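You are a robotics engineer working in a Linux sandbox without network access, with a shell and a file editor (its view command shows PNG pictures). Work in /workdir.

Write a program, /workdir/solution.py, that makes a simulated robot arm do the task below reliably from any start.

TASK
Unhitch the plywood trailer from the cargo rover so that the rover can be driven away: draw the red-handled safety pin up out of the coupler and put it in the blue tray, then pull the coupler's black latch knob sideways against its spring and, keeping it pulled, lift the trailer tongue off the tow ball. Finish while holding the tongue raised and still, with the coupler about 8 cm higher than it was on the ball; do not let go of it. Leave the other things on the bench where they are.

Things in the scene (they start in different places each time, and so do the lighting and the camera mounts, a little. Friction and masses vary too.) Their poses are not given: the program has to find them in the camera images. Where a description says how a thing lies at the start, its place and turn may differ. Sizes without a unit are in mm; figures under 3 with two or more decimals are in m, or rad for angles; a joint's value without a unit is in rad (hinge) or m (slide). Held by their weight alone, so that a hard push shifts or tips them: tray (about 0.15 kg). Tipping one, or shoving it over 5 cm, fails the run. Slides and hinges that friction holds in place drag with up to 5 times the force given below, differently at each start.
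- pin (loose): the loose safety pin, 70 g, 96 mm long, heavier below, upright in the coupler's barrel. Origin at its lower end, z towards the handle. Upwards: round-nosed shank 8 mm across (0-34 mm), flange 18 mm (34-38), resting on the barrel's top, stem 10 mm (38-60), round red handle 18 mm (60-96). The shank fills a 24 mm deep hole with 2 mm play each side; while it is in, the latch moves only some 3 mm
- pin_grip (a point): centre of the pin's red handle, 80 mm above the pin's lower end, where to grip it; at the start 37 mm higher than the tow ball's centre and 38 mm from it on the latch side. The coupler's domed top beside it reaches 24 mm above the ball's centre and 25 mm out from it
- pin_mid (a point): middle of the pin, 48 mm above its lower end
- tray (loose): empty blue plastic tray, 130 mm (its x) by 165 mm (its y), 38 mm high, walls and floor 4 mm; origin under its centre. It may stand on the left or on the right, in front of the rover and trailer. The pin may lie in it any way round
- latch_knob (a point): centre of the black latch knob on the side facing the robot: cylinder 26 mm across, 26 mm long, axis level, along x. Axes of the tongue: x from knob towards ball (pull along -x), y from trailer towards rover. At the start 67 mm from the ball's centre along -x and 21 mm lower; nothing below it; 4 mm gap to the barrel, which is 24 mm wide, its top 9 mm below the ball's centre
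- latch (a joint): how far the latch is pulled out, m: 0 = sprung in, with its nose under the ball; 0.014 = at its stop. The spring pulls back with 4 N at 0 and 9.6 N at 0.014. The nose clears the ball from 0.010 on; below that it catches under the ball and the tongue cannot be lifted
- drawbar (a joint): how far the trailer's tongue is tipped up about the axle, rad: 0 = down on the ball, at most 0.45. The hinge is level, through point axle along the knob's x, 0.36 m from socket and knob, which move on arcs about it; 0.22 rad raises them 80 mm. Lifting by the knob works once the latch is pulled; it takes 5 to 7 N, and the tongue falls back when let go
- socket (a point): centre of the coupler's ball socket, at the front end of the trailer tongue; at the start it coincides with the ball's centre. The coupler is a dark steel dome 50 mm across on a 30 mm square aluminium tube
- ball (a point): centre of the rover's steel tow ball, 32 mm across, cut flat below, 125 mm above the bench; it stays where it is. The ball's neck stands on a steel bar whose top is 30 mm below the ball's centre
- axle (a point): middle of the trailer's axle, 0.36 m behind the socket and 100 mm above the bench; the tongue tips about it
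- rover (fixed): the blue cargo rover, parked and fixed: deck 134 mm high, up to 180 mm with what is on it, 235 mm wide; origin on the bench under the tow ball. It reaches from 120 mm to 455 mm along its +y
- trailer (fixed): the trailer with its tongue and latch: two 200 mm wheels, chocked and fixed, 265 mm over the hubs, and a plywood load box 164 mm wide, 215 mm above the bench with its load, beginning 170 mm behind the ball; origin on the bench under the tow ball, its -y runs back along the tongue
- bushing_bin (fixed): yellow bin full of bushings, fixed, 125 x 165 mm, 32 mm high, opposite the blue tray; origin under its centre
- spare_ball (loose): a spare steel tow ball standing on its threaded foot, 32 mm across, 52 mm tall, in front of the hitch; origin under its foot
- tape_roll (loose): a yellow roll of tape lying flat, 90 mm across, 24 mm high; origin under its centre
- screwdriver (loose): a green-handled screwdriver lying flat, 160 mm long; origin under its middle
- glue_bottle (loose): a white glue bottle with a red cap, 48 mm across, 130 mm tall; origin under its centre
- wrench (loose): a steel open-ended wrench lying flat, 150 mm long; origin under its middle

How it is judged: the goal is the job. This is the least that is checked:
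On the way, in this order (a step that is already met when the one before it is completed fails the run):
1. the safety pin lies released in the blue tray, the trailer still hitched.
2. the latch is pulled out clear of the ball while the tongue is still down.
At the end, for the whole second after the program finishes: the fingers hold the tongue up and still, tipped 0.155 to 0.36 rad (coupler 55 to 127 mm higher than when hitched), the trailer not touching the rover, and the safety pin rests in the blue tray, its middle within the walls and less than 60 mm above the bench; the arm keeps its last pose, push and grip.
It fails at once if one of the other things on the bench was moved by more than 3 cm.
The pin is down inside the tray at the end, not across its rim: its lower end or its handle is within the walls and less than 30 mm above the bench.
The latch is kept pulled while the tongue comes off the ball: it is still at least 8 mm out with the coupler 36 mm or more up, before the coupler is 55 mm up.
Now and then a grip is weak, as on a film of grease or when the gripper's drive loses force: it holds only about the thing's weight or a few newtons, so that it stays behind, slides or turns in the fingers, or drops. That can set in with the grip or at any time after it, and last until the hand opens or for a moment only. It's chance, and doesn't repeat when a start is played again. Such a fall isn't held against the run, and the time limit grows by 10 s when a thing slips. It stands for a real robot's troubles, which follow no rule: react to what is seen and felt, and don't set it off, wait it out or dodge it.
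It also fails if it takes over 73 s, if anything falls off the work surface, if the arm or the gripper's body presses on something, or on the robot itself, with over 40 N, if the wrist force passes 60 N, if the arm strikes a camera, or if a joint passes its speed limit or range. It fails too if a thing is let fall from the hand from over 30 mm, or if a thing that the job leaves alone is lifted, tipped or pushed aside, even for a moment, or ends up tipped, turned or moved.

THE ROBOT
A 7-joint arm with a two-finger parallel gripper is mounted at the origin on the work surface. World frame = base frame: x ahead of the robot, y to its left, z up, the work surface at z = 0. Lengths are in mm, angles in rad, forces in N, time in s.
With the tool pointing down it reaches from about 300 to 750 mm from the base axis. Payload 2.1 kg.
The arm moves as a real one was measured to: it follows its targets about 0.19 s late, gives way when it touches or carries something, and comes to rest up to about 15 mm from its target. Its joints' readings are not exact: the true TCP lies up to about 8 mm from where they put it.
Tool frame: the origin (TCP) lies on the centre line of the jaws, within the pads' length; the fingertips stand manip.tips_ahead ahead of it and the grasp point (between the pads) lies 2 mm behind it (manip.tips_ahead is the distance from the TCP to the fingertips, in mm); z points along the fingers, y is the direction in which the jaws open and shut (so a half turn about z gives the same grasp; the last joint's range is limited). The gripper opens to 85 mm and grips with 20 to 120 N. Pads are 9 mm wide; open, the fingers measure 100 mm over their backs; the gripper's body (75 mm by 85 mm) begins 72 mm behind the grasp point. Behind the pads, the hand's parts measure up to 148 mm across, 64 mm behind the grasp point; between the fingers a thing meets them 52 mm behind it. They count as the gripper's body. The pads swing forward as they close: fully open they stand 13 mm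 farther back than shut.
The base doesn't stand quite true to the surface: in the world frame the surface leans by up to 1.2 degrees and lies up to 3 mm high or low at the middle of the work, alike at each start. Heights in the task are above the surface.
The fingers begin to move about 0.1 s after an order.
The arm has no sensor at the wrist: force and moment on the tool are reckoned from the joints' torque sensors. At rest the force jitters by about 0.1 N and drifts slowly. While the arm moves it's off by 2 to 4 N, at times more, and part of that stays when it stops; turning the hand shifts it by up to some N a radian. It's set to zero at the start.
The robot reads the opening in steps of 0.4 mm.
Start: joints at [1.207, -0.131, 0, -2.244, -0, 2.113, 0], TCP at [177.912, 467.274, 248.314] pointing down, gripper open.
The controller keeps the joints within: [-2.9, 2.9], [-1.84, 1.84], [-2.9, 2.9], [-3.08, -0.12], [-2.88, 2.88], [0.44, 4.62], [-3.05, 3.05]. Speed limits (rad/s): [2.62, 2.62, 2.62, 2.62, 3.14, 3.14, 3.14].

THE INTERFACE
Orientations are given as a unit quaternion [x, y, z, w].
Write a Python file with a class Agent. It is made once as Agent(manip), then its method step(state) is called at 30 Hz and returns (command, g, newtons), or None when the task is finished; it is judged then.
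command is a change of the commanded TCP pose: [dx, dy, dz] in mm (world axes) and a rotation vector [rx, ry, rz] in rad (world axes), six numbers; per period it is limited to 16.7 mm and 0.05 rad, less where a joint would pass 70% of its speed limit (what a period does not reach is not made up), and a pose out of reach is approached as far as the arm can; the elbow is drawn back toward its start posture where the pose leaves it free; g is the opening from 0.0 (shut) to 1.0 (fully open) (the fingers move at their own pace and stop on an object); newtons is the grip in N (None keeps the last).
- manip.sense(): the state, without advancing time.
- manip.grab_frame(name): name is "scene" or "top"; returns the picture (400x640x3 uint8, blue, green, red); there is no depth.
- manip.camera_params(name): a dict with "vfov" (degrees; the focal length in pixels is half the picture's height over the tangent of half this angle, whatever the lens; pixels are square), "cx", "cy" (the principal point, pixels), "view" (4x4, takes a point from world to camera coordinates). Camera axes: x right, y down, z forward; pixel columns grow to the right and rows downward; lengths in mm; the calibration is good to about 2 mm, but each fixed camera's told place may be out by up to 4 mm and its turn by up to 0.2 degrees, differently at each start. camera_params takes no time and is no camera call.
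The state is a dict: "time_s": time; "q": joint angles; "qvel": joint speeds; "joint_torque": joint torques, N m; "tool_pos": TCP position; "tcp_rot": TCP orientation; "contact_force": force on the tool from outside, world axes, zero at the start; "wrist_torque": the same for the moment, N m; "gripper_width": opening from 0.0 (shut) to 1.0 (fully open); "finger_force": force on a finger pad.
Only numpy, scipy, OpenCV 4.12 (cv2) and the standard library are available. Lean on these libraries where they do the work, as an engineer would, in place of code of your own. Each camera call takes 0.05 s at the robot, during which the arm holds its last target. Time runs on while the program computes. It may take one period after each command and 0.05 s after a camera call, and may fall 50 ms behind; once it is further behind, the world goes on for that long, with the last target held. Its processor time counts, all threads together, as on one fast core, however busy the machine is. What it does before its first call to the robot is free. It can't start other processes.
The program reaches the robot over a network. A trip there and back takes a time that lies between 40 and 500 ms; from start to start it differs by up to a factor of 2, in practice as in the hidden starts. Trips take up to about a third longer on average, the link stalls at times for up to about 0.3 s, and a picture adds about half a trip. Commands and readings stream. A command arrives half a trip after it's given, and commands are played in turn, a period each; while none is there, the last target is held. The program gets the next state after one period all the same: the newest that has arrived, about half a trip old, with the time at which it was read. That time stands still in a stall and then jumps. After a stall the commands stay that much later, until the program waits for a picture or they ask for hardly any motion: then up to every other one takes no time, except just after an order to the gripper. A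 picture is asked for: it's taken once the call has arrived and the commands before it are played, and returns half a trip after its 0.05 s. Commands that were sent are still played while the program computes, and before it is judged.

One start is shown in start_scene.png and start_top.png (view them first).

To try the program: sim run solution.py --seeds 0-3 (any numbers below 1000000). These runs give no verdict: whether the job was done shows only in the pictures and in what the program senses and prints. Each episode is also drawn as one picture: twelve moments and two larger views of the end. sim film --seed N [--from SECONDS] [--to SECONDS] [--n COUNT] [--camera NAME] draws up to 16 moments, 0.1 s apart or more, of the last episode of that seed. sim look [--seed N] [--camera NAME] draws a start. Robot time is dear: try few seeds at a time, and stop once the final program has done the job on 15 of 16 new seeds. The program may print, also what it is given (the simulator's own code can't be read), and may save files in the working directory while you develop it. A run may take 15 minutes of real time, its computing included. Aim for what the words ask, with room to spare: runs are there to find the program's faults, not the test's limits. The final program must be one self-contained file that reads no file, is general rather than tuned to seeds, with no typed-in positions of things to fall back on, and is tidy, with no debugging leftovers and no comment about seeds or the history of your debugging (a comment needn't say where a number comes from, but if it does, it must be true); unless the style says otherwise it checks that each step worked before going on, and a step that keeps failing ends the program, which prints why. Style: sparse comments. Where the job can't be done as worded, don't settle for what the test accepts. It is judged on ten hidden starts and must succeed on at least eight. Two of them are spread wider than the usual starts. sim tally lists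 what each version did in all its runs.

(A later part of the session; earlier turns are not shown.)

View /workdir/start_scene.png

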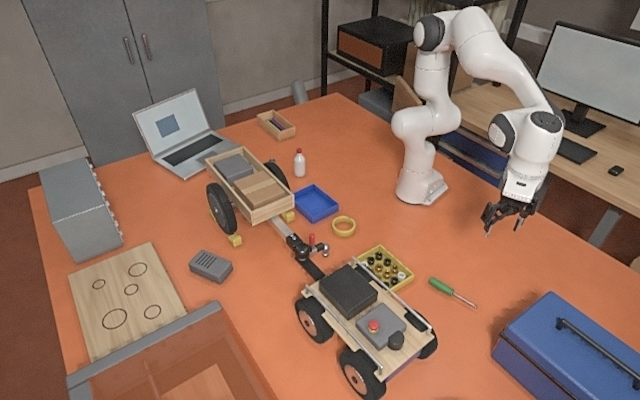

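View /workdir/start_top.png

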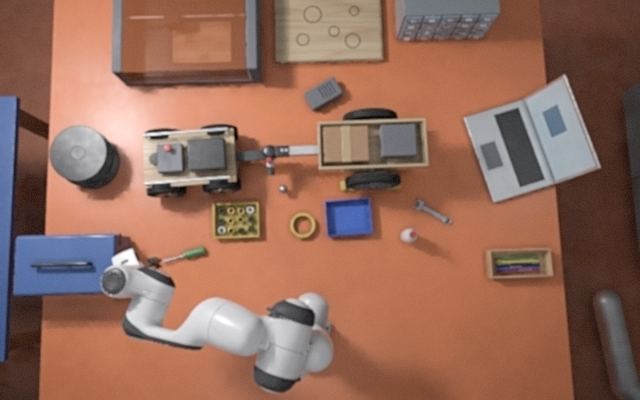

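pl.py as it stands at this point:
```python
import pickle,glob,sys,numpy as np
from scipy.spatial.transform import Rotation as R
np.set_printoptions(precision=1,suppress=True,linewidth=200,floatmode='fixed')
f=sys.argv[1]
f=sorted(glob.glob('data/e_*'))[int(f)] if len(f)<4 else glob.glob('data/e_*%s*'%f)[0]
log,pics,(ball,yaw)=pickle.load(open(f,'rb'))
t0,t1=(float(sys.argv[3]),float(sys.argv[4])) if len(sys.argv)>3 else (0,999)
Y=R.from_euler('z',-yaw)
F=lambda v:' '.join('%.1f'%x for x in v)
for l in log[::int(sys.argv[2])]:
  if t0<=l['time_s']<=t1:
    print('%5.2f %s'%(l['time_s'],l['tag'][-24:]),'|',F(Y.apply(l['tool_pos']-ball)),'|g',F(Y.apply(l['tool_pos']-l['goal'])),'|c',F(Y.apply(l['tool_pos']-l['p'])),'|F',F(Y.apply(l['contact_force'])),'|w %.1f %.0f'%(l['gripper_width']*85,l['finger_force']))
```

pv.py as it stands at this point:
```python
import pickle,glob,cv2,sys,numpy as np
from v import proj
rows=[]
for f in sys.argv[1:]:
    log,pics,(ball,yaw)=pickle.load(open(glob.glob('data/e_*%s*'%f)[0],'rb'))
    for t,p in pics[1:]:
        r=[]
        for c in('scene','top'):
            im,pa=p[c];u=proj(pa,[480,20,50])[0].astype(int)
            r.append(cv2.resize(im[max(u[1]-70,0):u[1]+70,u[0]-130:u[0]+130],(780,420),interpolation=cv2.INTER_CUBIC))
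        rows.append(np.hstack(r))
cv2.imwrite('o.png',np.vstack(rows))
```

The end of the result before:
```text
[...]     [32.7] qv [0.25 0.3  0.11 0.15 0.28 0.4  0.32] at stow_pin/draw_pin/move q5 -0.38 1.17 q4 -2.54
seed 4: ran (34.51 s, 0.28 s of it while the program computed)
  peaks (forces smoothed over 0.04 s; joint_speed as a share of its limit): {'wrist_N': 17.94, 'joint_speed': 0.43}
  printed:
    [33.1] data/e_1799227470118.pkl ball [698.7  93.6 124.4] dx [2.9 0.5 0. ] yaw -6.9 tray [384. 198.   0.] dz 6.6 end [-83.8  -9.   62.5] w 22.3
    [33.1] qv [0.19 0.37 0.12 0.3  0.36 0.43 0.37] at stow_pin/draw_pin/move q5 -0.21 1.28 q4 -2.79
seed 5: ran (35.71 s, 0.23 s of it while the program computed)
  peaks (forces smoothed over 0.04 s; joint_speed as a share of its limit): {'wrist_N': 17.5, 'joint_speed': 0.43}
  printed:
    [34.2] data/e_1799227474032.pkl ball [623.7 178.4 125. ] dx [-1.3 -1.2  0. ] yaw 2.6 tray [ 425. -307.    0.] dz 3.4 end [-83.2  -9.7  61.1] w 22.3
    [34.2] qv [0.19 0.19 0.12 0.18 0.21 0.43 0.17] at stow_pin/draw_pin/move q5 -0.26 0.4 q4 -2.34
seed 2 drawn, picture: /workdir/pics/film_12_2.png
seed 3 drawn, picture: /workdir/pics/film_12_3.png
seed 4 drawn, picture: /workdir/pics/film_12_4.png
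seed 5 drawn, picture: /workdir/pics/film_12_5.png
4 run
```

```bash
cd /workdir; python3 pl.py 69611 6 8.5 21; python3 pl.py 70118 6 10 12.5;  python3 pl.py 70118 6 16 30; python3 pv.py 69611 69687 70118 74032; sim film --seed 2 --from 14 --to 20 --n 8
```

View /workdir/o.png

View /workdir/pics/film_12_3.png

```text
 8.67 stow_pin/draw_pin/settle | -40.3 6.2 44.3 |g -2.3 -0.9 10.3 |c -3.1 -1.2 15.2 |F -2.2 -2.1 0.1 |w 60.0 0
 8.87 stow_pin/draw_pin/settle | -40.1 5.5 30.9 |g -2.1 -1.5 -3.1 |c -3.7 -2.3 2.2 |F -1.5 -2.0 0.1 |w 60.0 0
 9.07 stow_pin/draw_pin/settle | -39.9 5.7 29.9 |g -1.9 -1.4 -4.1 |c -4.3 -2.8 -0.4 |F -1.5 -2.1 -0.1 |w 60.0 0
 9.28 stow_pin/draw_pin/settle | -39.1 7.5 30.4 |g -1.1 0.4 -3.6 |c -4.1 -1.1 -1.5 |F -1.5 -2.6 -0.7 |w 60.0 0
 9.47 stow_pin/draw_pin/settle | -38.5 9.3 30.6 |g -0.5 2.3 -3.4 |c -3.8 1.4 -2.6 |F -2.1 -2.7 -0.3 |w 60.0 0
 9.62 stow_pin/draw_pin/settle | -38.1 10.2 30.9 |g -0.1 3.2 -3.1 |c -3.5 3.3 -3.5 |F -2.5 -2.8 -0.1 |w 60.0 0
 9.88 stow_pin/draw_pin/settle | -37.1 9.8 31.9 |g 0.9 2.8 -2.1 |c -2.4 3.9 -3.3 |F -2.6 -2.5 -0.6 |w 60.0 0
10.07 stow_pin/draw_pin/settle | -36.4 8.8 32.7 |g 1.6 1.7 -1.3 |c -1.1 3.7 -3.1 |F -2.7 -2.4 -0.7 |w 60.0 0
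10.27 in/draw_pin/grip/fingers | -36.0 7.8 33.2 |g 2.0 0.8 -0.8 |c -0.5 3.0 -2.8 |F -2.4 -2.3 -1.1 |w 60.0 0
10.46 in/draw_pin/grip/fingers | -35.9 6.7 33.5 |g 2.1 -0.3 -0.5 |c -0.4 1.9 -2.5 |F -2.4 -2.2 -1.0 |w 60.0 0
10.67 in/draw_pin/grip/fingers | -36.0 5.9 33.5 |g 2.0 -1.1 -0.5 |c -0.5 1.1 -2.5 |F -2.2 -2.1 -1.1 |w 39.2 0
10.87 in/draw_pin/grip/fingers | -35.9 3.7 33.9 |g 2.1 -3.4 -0.1 |c -0.3 -1.2 -2.0 |F -2.6 -3.0 -1.7 |w 15.5 58
11.06 stow_pin/draw_pin/move | -35.8 4.4 33.9 |g 0.1 0.3 -0.5 |c -2.4 2.5 -2.5 |F -2.3 -4.3 -1.8 |w 15.5 58
11.27 stow_pin/draw_pin/move | -35.8 4.3 33.9 |g 0.8 0.2 -7.1 |c -1.7 2.4 -9.1 |F -2.2 -3.4 -1.4 |w 15.5 58
11.46 stow_pin/draw_pin/move | -35.7 3.8 34.1 |g 2.1 -0.2 -19.3 |c -0.4 1.9 -21.3 |F -2.6 -2.7 -1.2 |w 15.5 58
11.66 stow_pin/draw_pin/move | -33.9 2.5 36.1 |g 5.5 -1.6 -32.8 |c 3.1 0.6 -34.7 |F -3.6 -2.3 -1.8 |w 15.5 58
11.88 stow_pin/draw_pin/move | -33.9 1.6 41.4 |g 7.2 -2.4 -43.6 |c 4.7 -0.2 -45.5 |F -3.1 -2.3 -1.8 |w 15.5 58
12.07 stow_pin/draw_pin/move | -34.2 1.8 55.1 |g 8.4 -2.3 -44.1 |c 5.9 -0.1 -46.0 |F -2.4 -2.3 -2.1 |w 15.5 58
12.25 stow_pin/draw_pin/move | -33.8 1.8 72.6 |g 9.8 -2.2 -36.4 |c 7.3 -0.1 -38.4 |F -2.0 -1.6 -1.8 |w 15.5 58
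12.45 stow_pin/draw_pin/wait | -33.7 2.2 90.5 |g 10.2 -1.9 -21.4 |c 7.7 0.3 -23.4 |F -1.9 -1.8 -1.2 |w 15.5 58
12.67 stow_pin/draw_pin/wait | -35.2 2.3 103.8 |g 8.6 -1.7 -8.1 |c 6.2 0.4 -10.1 |F -2.6 -2.6 -1.2 |w 15.5 58
12.87 pin/lay_pin_in_tray/move | -36.2 2.4 109.7 |g 9.2 -0.3 -2.2 |c 6.8 1.8 -4.2 |F -3.0 -2.3 -0.7 |w 15.5 58
13.06 pin/lay_pin_in_tray/move | -36.7 2.4 110.1 |g 16.7 6.1 -1.9 |c 14.3 8.3 -3.8 |F -2.2 -2.2 -1.3 |w 15.5 58
13.27 pin/lay_pin_in_tray/move | -41.5 -0.1 107.8 |g 25.1 14.4 -4.1 |c 22.6 16.5 -6.1 |F -2.7 -1.4 -0.6 |w 15.5 58
13.46 pin/lay_pin_in_tray/move | -51.5 -8.1 107.1 |g 32.2 20.3 -4.8 |c 29.7 22.5 -6.8 |F -2.7 -1.7 -0.9 |w 15.5 58
13.67 pin/lay_pin_in_tray/move | -67.8 -21.8 107.7 |g 35.4 22.4 -4.3 |c 32.9 24.6 -6.2 |F -0.8 -0.7 -1.6 |w 15.5 58
13.87 pin/lay_pin_in_tray/move | -87.6 -37.4 108.7 |g 36.0 23.4 -3.3 |c 33.5 25.6 -5.2 |F -2.0 -1.0 -1.5 |w 15.5 58
14.07 pin/lay_pin_in_tray/move | -110.6 -53.7 111.5 |g 32.9 23.3 -0.4 |c 30.5 25.5 -2.4 |F -2.6 -0.5 -1.5 |w 15.5 58
14.27 pin/lay_pin_in_tray/move | -132.3 -70.1 113.3 |g 29.2 21.6 1.3 |c 26.8 23.8 -0.6 |F -3.3 -0.3 -1.8 |w 15.5 58
14.47 pin/lay_pin_in_tray/move | -151.6 -85.3 112.5 |g 24.5 18.4 0.6 |c 22.1 20.5 -1.3 |F -2.8 -0.1 -1.5 |w 15.5 58
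14.67 pin/lay_pin_in_tray/move | -168.5 -99.6 111.4 |g 17.5 12.1 -0.5 |c 15.1 14.3 -2.5 |F -2.9 0.2 -1.1 |w 15.5 58
14.87 pin/lay_pin_in_tray/move | -181.4 -110.8 110.5 |g 8.2 3.7 -1.4 |c 5.8 5.9 -3.3 |F -3.7 -0.1 -0.6 |w 15.5 58
15.07 pin/lay_pin_in_tray/move | -188.8 -117.7 109.8 |g 0.9 -3.1 13.4 |c -1.6 -0.9 11.4 |F -4.4 1.8 -0.7 |w 15.5 58
15.26 pin/lay_pin_in_tray/move | -190.2 -119.7 108.2 |g -0.6 -5.1 47.3 |c -3.0 -3.0 45.4 |F -4.4 1.0 -0.2 |w 15.5 58
15.47 pin/lay_pin_in_tray/move | -190.2 -117.9 94.6 |g -0.5 -3.3 73.3 |c -3.0 -1.1 71.4 |F -4.0 0.6 2.5 |w 15.5 58
15.68 pin/lay_pin_in_tray/move | -188.6 -117.1 56.2 |g 1.0 -2.5 62.5 |c -1.4 -0.3 60.5 |F -3.1 0.4 -0.2 |w 15.5 58
15.87 n/lay_pin_in_tray/settle | -189.6 -115.9 17.3 |g -0.0 -1.4 27.7 |c -2.5 0.8 25.7 |F -3.9 1.4 -0.4 |w 15.5 58
16.07 n/lay_pin_in_tray/settle | -190.8 -115.4 -6.6 |g -1.2 -0.8 3.9 |c -3.6 1.3 1.9 |F -4.3 0.4 -0.2 |w 15.5 58
16.26 in/lay_pin_in_tray/touch | -191.0 -115.4 -9.8 |g -1.4 -0.8 1.7 |c -4.4 1.1 0.2 |F -3.8 0.3 0.1 |w 15.5 58
16.47 in/lay_pin_in_tray/touch | -190.7 -115.6 -9.7 |g -1.0 -1.0 8.2 |c -4.3 0.7 6.6 |F -3.7 0.3 0.1 |w 15.5 58
16.67 in/lay_pin_in_tray/touch | -188.9 -116.0 -9.7 |g 0.7 -1.4 14.6 |c -2.6 0.0 13.0 |F -3.9 0.4 -0.2 |w 15.5 58
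16.79 in/lay_pin_in_tray/touch | -187.9 -116.2 -11.3 |g 1.8 -1.6 19.5 |c -1.5 -0.3 17.9 |F -4.0 -0.2 -0.3 |w 15.5 58
17.07 in/lay_pin_in_tray/touch | -188.2 -115.6 -19.7 |g 1.4 -1.1 17.4 |c -1.9 0.3 15.8 |F -3.8 -0.0 -1.2 |w 15.5 58
17.26 in/lay_pin_in_tray/touch | -188.0 -115.7 -23.9 |g 1.6 -1.1 19.7 |c -1.7 0.2 18.1 |F -4.1 -0.0 -0.9 |w 15.5 58
17.47 in/lay_pin_in_tray/touch | -187.9 -115.7 -29.7 |g 1.7 -1.1 20.2 |c -1.5 0.2 18.6 |F -3.9 0.2 -1.5 |w 15.5 58
17.68 in/lay_pin_in_tray/touch | -187.9 -115.6 -36.6 |g 1.7 -1.0 19.7 |c -1.6 0.3 18.1 |F -3.6 0.1 -0.9 |w 15.5 58
17.87 in/lay_pin_in_tray/touch | -187.9 -115.6 -42.8 |g 1.7 -1.0 19.9 |c -1.6 0.3 18.3 |F -4.1 0.2 -0.5 |w 15.5 58
18.07 in/lay_pin_in_tray/touch | -187.8 -115.7 -49.2 |g 1.8 -1.1 20.0 |c -1.5 0.3 18.4 |F -3.6 0.0 0.2 |w 15.5 58
18.26 in/lay_pin_in_tray/touch | -187.7 -115.7 -55.3 |g 1.9 -1.1 20.3 |c -1.4 0.3 18.7 |F -3.3 1.1 1.0 |w 15.5 58
18.47 in/lay_pin_in_tray/touch | -187.7 -115.6 -61.9 |g 1.9 -1.0 20.0 |c -1.3 0.3 18.4 |F -4.3 1.0 0.8 |w 15.5 58
18.67 in/lay_pin_in_tray/touch | -187.7 -115.6 -68.3 |g 1.9 -1.0 20.0 |c -1.4 0.4 18.4 |F -3.6 0.5 0.0 |w 15.5 58
18.86 in/lay_pin_in_tray/touch | -187.8 -115.3 -73.9 |g 1.8 -0.8 20.8 |c -1.5 0.6 19.2 |F -3.9 0.1 4.7 |w 15.5 58
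18.97 /lay_pin_in_tray/fingers | -187.8 -115.4 -74.3 |g 1.8 -0.8 -3.1 |c -1.5 0.5 -4.7 |F -4.6 0.9 4.8 |w 15.5 58
19.27 /lay_pin_in_tray/fingers | -188.0 -116.4 -75.6 |g 1.7 -1.8 -4.4 |c -1.6 -0.5 -6.0 |F -4.0 1.1 0.4 |w 20.0 0
19.47 ay_pin_in_tray/rise/move | -186.3 -115.5 -74.0 |g 3.3 -0.9 -9.6 |c 0.0 0.5 -11.2 |F -3.4 1.3 -0.3 |w 35.8 0
19.65 ay_pin_in_tray/rise/move | -185.2 -115.3 -72.7 |g 4.4 -0.7 -52.9 |c 1.1 0.6 -54.4 |F -4.4 1.2 -0.5 |w 35.8 0
19.87 ay_pin_in_tray/rise/move | -184.7 -115.9 -71.6 |g 4.9 -1.3 -114.5 |c 1.6 0.0 -116.1 |F -4.8 1.3 -1.6 |w 35.8 0
20.07 ay_pin_in_tray/rise/move | -181.6 -116.0 -50.4 |g 8.0 -1.4 -147.0 |c 4.8 -0.1 -148.6 |F -4.6 -0.2 -2.9 |w 35.8 0
20.25 stow_pin/move | -177.4 -116.1 2.8 |g 12.1 -1.6 -111.7 |c 8.8 -0.3 -113.3 |F -3.3 0.2 -2.0 |w 35.8 0
20.47 stow_pin/move | -176.0 -116.2 76.8 |g 9.4 -6.1 -37.5 |c 6.1 -4.8 -39.1 |F -3.1 0.1 0.4 |w 35.8 0
20.68 stow_pin/move | -178.0 -115.8 116.6 |g -2.0 -15.5 2.7 |c -5.2 -14.2 1.1 |F -3.9 0.7 0.8 |w 35.8 0
20.86 stow_pin/move | -179.4 -115.4 118.8 |g -16.5 -28.9 5.6 |c -19.8 -27.6 4.0 |F -4.4 -0.7 -1.1 |w 35.8 0
10.01 stow_pin/draw_pin/settle | -36.7 -0.9 31.6 |g 1.3 -0.4 -2.4 |c -0.6 -1.8 -5.6 |F 0.3 4.9 -1.2 |w 60.0 0
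10.21 in/draw_pin/grip/fingers | -36.3 -0.4 32.3 |g 1.7 0.1 -1.7 |c 0.4 -1.4 -5.6 |F 0.2 5.1 -1.2 |w 60.0 0
10.40 in/draw_pin/grip/fingers | -36.1 -0.1 33.2 |g 1.9 0.5 -0.8 |c 0.5 -1.1 -4.7 |F -0.3 5.0 -1.2 |w 60.0 0
10.61 in/draw_pin/grip/fingers | -35.9 0.1 34.2 |g 2.1 0.7 0.2 |c 0.7 -0.8 -3.7 |F -0.4 5.3 -1.0 |w 40.4 0
10.81 in/draw_pin/grip/fingers | -35.7 0.3 34.8 |g 2.3 0.8 0.8 |c 1.0 -0.7 -3.1 |F -0.4 5.0 -1.4 |w 15.1 60
11.01 stow_pin/draw_pin/move | -35.6 0.3 35.0 |g 0.0 -0.0 -0.1 |c -1.3 -1.5 -4.1 |F -0.3 5.3 -1.5 |w 15.1 60
11.20 stow_pin/draw_pin/move | -35.6 0.3 35.0 |g 0.6 0.0 -5.5 |c -0.8 -1.5 -9.5 |F -0.2 5.4 -1.8 |w 15.1 60
11.39 stow_pin/draw_pin/move | -35.1 0.4 35.5 |g 2.2 0.1 -16.5 |c 0.9 -1.4 -20.5 |F -0.6 5.7 -1.6 |w 15.1 60
11.61 stow_pin/draw_pin/move | -33.7 1.1 40.1 |g 5.2 0.9 -27.1 |c 3.8 -0.6 -31.0 |F -2.7 5.8 -3.2 |w 15.1 60
11.81 stow_pin/draw_pin/move | -34.3 1.5 50.1 |g 6.2 1.2 -33.3 |c 4.9 -0.3 -37.2 |F -0.6 6.2 -2.9 |w 15.1 61
12.01 stow_pin/draw_pin/move | -35.0 0.9 67.6 |g 7.0 0.7 -30.6 |c 5.7 -0.8 -34.5 |F 0.3 5.8 -3.0 |w 15.1 61
12.21 stow_pin/draw_pin/move | -34.2 1.0 87.4 |g 9.0 0.7 -21.5 |c 7.6 -0.8 -25.4 |F 0.4 6.7 -2.8 |w 15.1 61
12.41 stow_pin/draw_pin/move | -35.5 1.2 101.9 |g 8.1 0.9 -11.1 |c 6.7 -0.6 -15.0 |F 0.3 7.1 -1.8 |w 15.1 61
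16.20 in/lay_pin_in_tray/touch | -345.6 51.0 -7.1 |g -3.6 -1.5 5.4 |c -7.2 -4.0 2.3 |F 5.2 5.5 0.3 |w 15.1 61
16.39 in/lay_pin_in_tray/touch | -344.3 51.8 -6.0 |g -2.3 -0.7 13.0 |c -6.4 -3.4 9.8 |F 5.1 4.7 0.2 |w 15.1 61
16.61 in/lay_pin_in_tray/touch | -343.8 52.8 -7.5 |g -1.8 0.3 17.9 |c -6.4 -2.3 14.7 |F 5.8 5.5 0.9 |w 15.1 61
16.80 in/lay_pin_in_tray/touch | -343.8 52.9 -13.2 |g -1.8 0.4 18.5 |c -6.4 -2.3 15.4 |F 6.2 5.2 1.0 |w 15.1 61
17.01 in/lay_pin_in_tray/touch | -343.5 53.0 -20.3 |g -1.5 0.5 17.9 |c -6.1 -2.2 14.8 |F 5.2 5.0 1.4 |w 15.1 61
17.21 in/lay_pin_in_tray/touch | -343.2 53.0 -26.7 |g -1.2 0.5 17.9 |c -5.8 -2.2 14.8 |F 5.5 4.9 1.5 |w 15.1 61
17.41 in/lay_pin_in_tray/touch | -342.9 52.8 -32.9 |g -0.9 0.3 18.1 |c -5.5 -2.4 15.0 |F 6.2 5.5 1.2 |w 15.1 61
17.60 in/lay_pin_in_tray/touch | -342.5 52.5 -38.7 |g -0.5 -0.0 18.6 |c -5.1 -2.7 15.5 |F 6.7 6.1 1.6 |w 15.1 61
17.81 in/lay_pin_in_tray/touch | -342.1 52.1 -45.2 |g -0.1 -0.4 18.6 |c -4.7 -3.1 15.5 |F 7.1 6.3 1.6 |w 15.1 61
18.01 in/lay_pin_in_tray/touch | -342.3 52.7 -51.5 |g -0.3 0.2 18.7 |c -4.8 -2.5 15.6 |F 6.7 5.6 1.2 |w 15.1 61
18.21 in/lay_pin_in_tray/touch | -342.6 53.6 -57.8 |g -0.6 1.1 18.8 |c -5.1 -1.6 15.6 |F 6.8 4.7 1.5 |w 15.1 61
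18.41 in/lay_pin_in_tray/touch | -342.9 54.4 -64.2 |g -0.9 1.9 18.8 |c -5.5 -0.8 15.7 |F 7.4 4.5 1.5 |w 15.1 61
18.60 in/lay_pin_in_tray/touch | -343.2 55.2 -70.3 |g -1.2 2.7 19.1 |c -5.8 -0.0 16.0 |F 6.7 4.6 1.0 |w 15.1 61
18.81 in/lay_pin_in_tray/touch | -343.0 55.4 -76.5 |g -1.0 2.9 19.3 |c -5.5 0.3 16.1 |F 4.8 3.7 6.3 |w 15.1 61
19.01 /lay_pin_in_tray/fingers | -340.8 57.0 -77.3 |g 1.2 4.5 -3.5 |c -3.4 1.8 -6.6 |F 4.7 3.1 8.0 |w 15.1 61
19.21 /lay_pin_in_tray/fingers | -339.1 56.9 -76.9 |g 2.9 4.4 -3.1 |c -1.7 1.7 -6.2 |F 5.8 5.3 1.3 |w 29.8 0
19.40 ay_pin_in_tray/rise/move | -338.0 57.1 -74.8 |g 4.0 4.6 -19.3 |c -0.5 1.9 -22.5 |F 5.9 5.3 1.4 |w 35.8 0
19.60 ay_pin_in_tray/rise/move | -337.7 56.9 -74.2 |g 4.3 4.4 -73.4 |c -0.3 1.7 -76.6 |F 5.5 5.6 0.7 |w 35.8 0
19.79 ay_pin_in_tray/rise/move | -331.7 55.3 -61.5 |g 10.3 2.8 -124.8 |c 5.7 0.1 -127.9 |F 5.1 5.5 -0.6 |w 35.8 0
20.01 ay_pin_in_tray/rise/move | -323.8 62.3 -4.9 |g 18.3 9.8 -113.5 |c 13.7 7.2 -116.7 |F 7.9 5.1 -1.1 |w 35.8 0
20.21 stow_pin/move | -325.6 63.6 65.9 |g 14.2 11.6 -49.7 |c 9.6 8.9 -52.8 |F 6.3 5.5 2.7 |w 35.8 0
20.39 stow_pin/move | -329.4 60.9 112.3 |g -6.4 12.1 -2.8 |c -11.0 9.4 -6.0 |F 6.6 6.4 2.6 |w 35.8 0
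20.61 stow_pin/move | -330.6 57.2 122.2 |g -37.0 14.3 7.8 |c -41.5 11.6 4.6 |F 5.8 6.3 1.5 |w 35.8 0
20.81 stow_pin/move | -320.3 50.5 121.3 |g -64.7 15.1 7.9 |c -69.3 12.4 4.7 |F 4.3 5.2 1.9 |w 35.8 0
21.01 stow_pin/move | -292.5 42.4 124.1 |g -79.4 15.3 11.7 |c -84.0 12.6 8.5 |F 2.9 6.9 0.4 |w 35.8 0
21.21 stow_pin/move | -254.2 34.5 124.5 |g -84.0 15.9 13.2 |c -88.5 13.2 10.0 |F 3.9 5.9 1.3 |w 35.8 0
21.40 stow_pin/move | -213.0 28.0 122.3 |g -81.8 17.0 12.0 |c -86.4 14.3 8.8 |F 3.3 7.0 1.0 |w 35.8 0
21.60 stow_pin/move | -169.8 22.4 119.2 |g -69.7 17.5 9.6 |c -74.3 14.9 6.5 |F 2.4 7.4 1.0 |w 35.8 0
21.81 stow_pin/move | -128.3 14.6 116.2 |g -47.3 13.6 7.1 |c -51.9 10.9 4.0 |F 1.3 7.0 1.3 |w 35.8 0
22.54 unhitch/grip_knob/move | -72.7 5.1 111.9 |g 4.0 4.8 5.1 |c -0.6 2.1 1.9 |F 0.2 7.0 -0.0 |w 35.8 0
22.75 unhitch/grip_knob/move | -72.5 5.2 112.2 |g 1.0 5.0 30.7 |c -3.6 2.3 27.5 |F 0.2 6.7 -0.1 |w 34.7 0
22.94 unhitch/grip_knob/move | -73.1 4.9 107.4 |g -4.0 4.6 59.6 |c -8.6 1.9 56.4 |F 1.2 6.0 1.1 |w 6.4 0
23.14 unhitch/grip_knob/move | -70.9 3.9 83.6 |g -3.9 3.7 52.6 |c -8.5 1.0 49.5 |F -0.7 5.6 1.5 |w 0.0 0
23.34 unhitch/grip_knob/settle | -66.3 3.3 49.1 |g 0.7 3.0 18.1 |c -3.9 0.4 14.9 |F -0.1 5.2 -0.3 |w 0.0 0
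23.55 unhitch/grip_knob/settle | -65.0 3.1 32.3 |g 2.0 2.8 1.3 |c -2.2 0.7 -1.3 |F 1.3 6.0 -0.2 |w 0.0 0
23.73 unhitch/grip_knob/touch | -64.8 3.5 32.4 |g 2.2 3.3 3.9 |c -1.3 2.1 1.5 |F 0.7 5.5 0.4 |w 0.0 0
23.93 unhitch/grip_knob/touch | -64.6 3.2 32.3 |g 2.4 3.0 8.8 |c -0.6 2.6 6.4 |F 0.4 5.6 0.4 |w 0.0 0
24.15 unhitch/grip_knob/touch | -64.2 2.5 32.1 |g 2.8 2.2 13.6 |c 0.5 2.5 11.2 |F 0.2 5.5 0.6 |w 0.0 0
24.35 unhitch/grip_knob/touch | -65.0 1.7 29.1 |g 2.0 1.4 15.6 |c 0.3 2.1 13.2 |F 0.2 6.1 0.3 |w 0.0 0
24.55 unhitch/grip_knob/touch | -66.1 1.0 24.1 |g 0.9 0.8 15.6 |c -0.5 1.7 13.2 |F 0.8 5.9 0.3 |w 0.0 0
24.74 unhitch/grip_knob/touch | -66.8 0.7 19.2 |g 0.2 0.4 15.7 |c -1.1 1.5 13.2 |F 0.6 6.3 0.5 |w 0.0 0
24.95 unhitch/grip_knob/touch | -66.8 0.6 15.7 |g 0.2 0.3 17.2 |c -1.1 1.4 14.8 |F -0.4 5.9 2.5 |w 0.0 1
25.15 unhitch/grip_knob/move | -66.8 0.5 15.5 |g 0.2 0.2 -4.6 |c -1.1 1.4 -7.0 |F -1.6 5.7 6.0 |w 0.0 3
25.35 nhitch/grip_knob/fingers | -66.5 0.5 16.4 |g 0.5 0.3 -7.2 |c -0.8 1.4 -9.6 |F 0.2 5.9 -0.2 |w 0.0 0
25.52 nhitch/grip_knob/fingers | -65.4 0.7 19.3 |g 1.6 0.5 -4.3 |c 0.4 1.6 -6.7 |F 0.4 5.5 -0.7 |w 0.0 0
25.75 nhitch/grip_knob/fingers | -64.2 1.1 22.9 |g 2.8 0.8 -0.7 |c 1.5 1.9 -3.1 |F 1.0 6.1 -0.4 |w 24.5 0
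25.95 unhitch/grip_knob/move | -64.2 1.1 23.1 |g 2.8 0.8 -0.1 |c 1.5 1.9 -2.5 |F 0.9 6.3 -0.2 |w 53.9 0
26.13 unhitch/grip_knob/move | -64.2 1.1 23.0 |g 2.8 0.8 13.2 |c 1.5 1.9 10.8 |F 0.9 6.5 -0.4 |w 55.1 0
26.35 unhitch/grip_knob/move | -64.2 1.1 23.0 |g 2.8 0.8 32.7 |c 1.5 2.0 30.3 |F 1.0 6.5 -0.5 |w 55.1 0
26.55 unhitch/grip_knob/settle | -66.2 0.5 17.9 |g 0.8 0.3 35.4 |c -0.4 1.4 33.0 |F 0.7 6.1 1.4 |w 55.1 0
26.74 unhitch/grip_knob/settle | -67.3 -0.0 0.5 |g -0.3 -0.3 17.9 |c -1.6 0.8 15.5 |F -0.2 6.6 0.7 |w 55.1 0
26.95 unhitch/grip_knob/settle | -67.8 -0.3 -13.4 |g -0.8 -0.5 4.1 |c -2.3 0.4 4.3 |F -0.1 6.7 -0.3 |w 55.1 0
27.15 unhitch/grip_knob/settle | -67.6 -0.2 -14.1 |g -0.6 -0.4 3.3 |c -2.4 0.3 5.0 |F 0.1 6.7 0.8 |w 55.1 0
27.34 unhitch/grip_knob/settle | -67.4 0.0 -14.0 |g -0.4 -0.2 3.4 |c -2.4 0.4 6.4 |F 0.2 6.6 1.0 |w 55.1 0
27.55 unhitch/grip_knob/settle | -67.2 0.2 -14.7 |g -0.2 -0.1 2.7 |c -2.3 0.4 7.0 |F 0.2 6.6 1.2 |w 55.1 0
27.75 h/grip_knob/grip/fingers | -67.1 0.2 -16.2 |g -0.1 -0.0 1.2 |c -2.2 0.5 5.6 |F 0.4 6.3 1.0 |w 55.1 0
27.95 h/grip_knob/grip/fingers | -67.0 0.2 -17.4 |g -0.0 -0.1 0.0 |c -2.1 0.5 4.4 |F 0.2 6.2 1.0 |w 39.2 0
28.15 h/grip_knob/grip/fingers | -67.0 0.0 -17.1 |g 0.0 -0.3 0.3 |c -2.1 0.3 4.7 |F -1.8 5.9 4.1 |w 22.3 82
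28.35 unhitch/pull_latch | -67.0 0.0 -17.1 |g 0.0 0.0 0.3 |c 0.2 0.7 4.7 |F -1.7 5.6 2.6 |w 22.3 82
28.55 unhitch/pull_latch | -67.0 -0.0 -17.2 |g -0.0 -0.0 0.3 |c 7.2 1.0 4.5 |F -1.6 5.3 2.9 |w 22.3 82
28.75 unhitch/pull_latch | -67.1 0.0 -17.2 |g -0.1 0.0 0.2 |c 14.1 1.4 4.2 |F -0.2 5.5 3.8 |w 22.3 82
28.94 unhitch/pull_latch | -67.2 0.0 -17.2 |g -0.2 0.0 0.2 |c 21.0 1.7 3.8 |F 2.1 5.5 3.1 |w 22.3 82
29.14 unhitch/pull_latch | -67.7 0.1 -17.3 |g -0.7 0.1 0.2 |c 27.5 1.9 3.8 |F 4.8 6.9 2.1 |w 22.3 82
29.35 unhitch/pull_latch | -71.4 0.1 -17.4 |g -4.4 0.1 0.1 |c 30.8 1.9 4.3 |F 6.2 6.6 0.3 |w 22.3 82
29.54 unhitch/pull_latch | -74.9 0.2 -17.5 |g -7.9 0.2 -0.1 |c 34.3 2.0 5.2 |F 7.5 6.5 -0.2 |w 22.3 82
29.74 unhitch/pull_latch | -78.5 0.2 -17.7 |g -11.5 0.2 -0.2 |c 37.3 2.1 6.3 |F 8.5 6.1 -0.9 |w 22.3 82
29.95 unhitch/pull_latch | -81.5 0.3 -17.8 |g -14.5 0.3 -0.4 |c 39.4 2.3 7.4 |F 11.4 6.2 0.4 |w 22.3 82
picture: /workdir/pics/part_1_2.png
```

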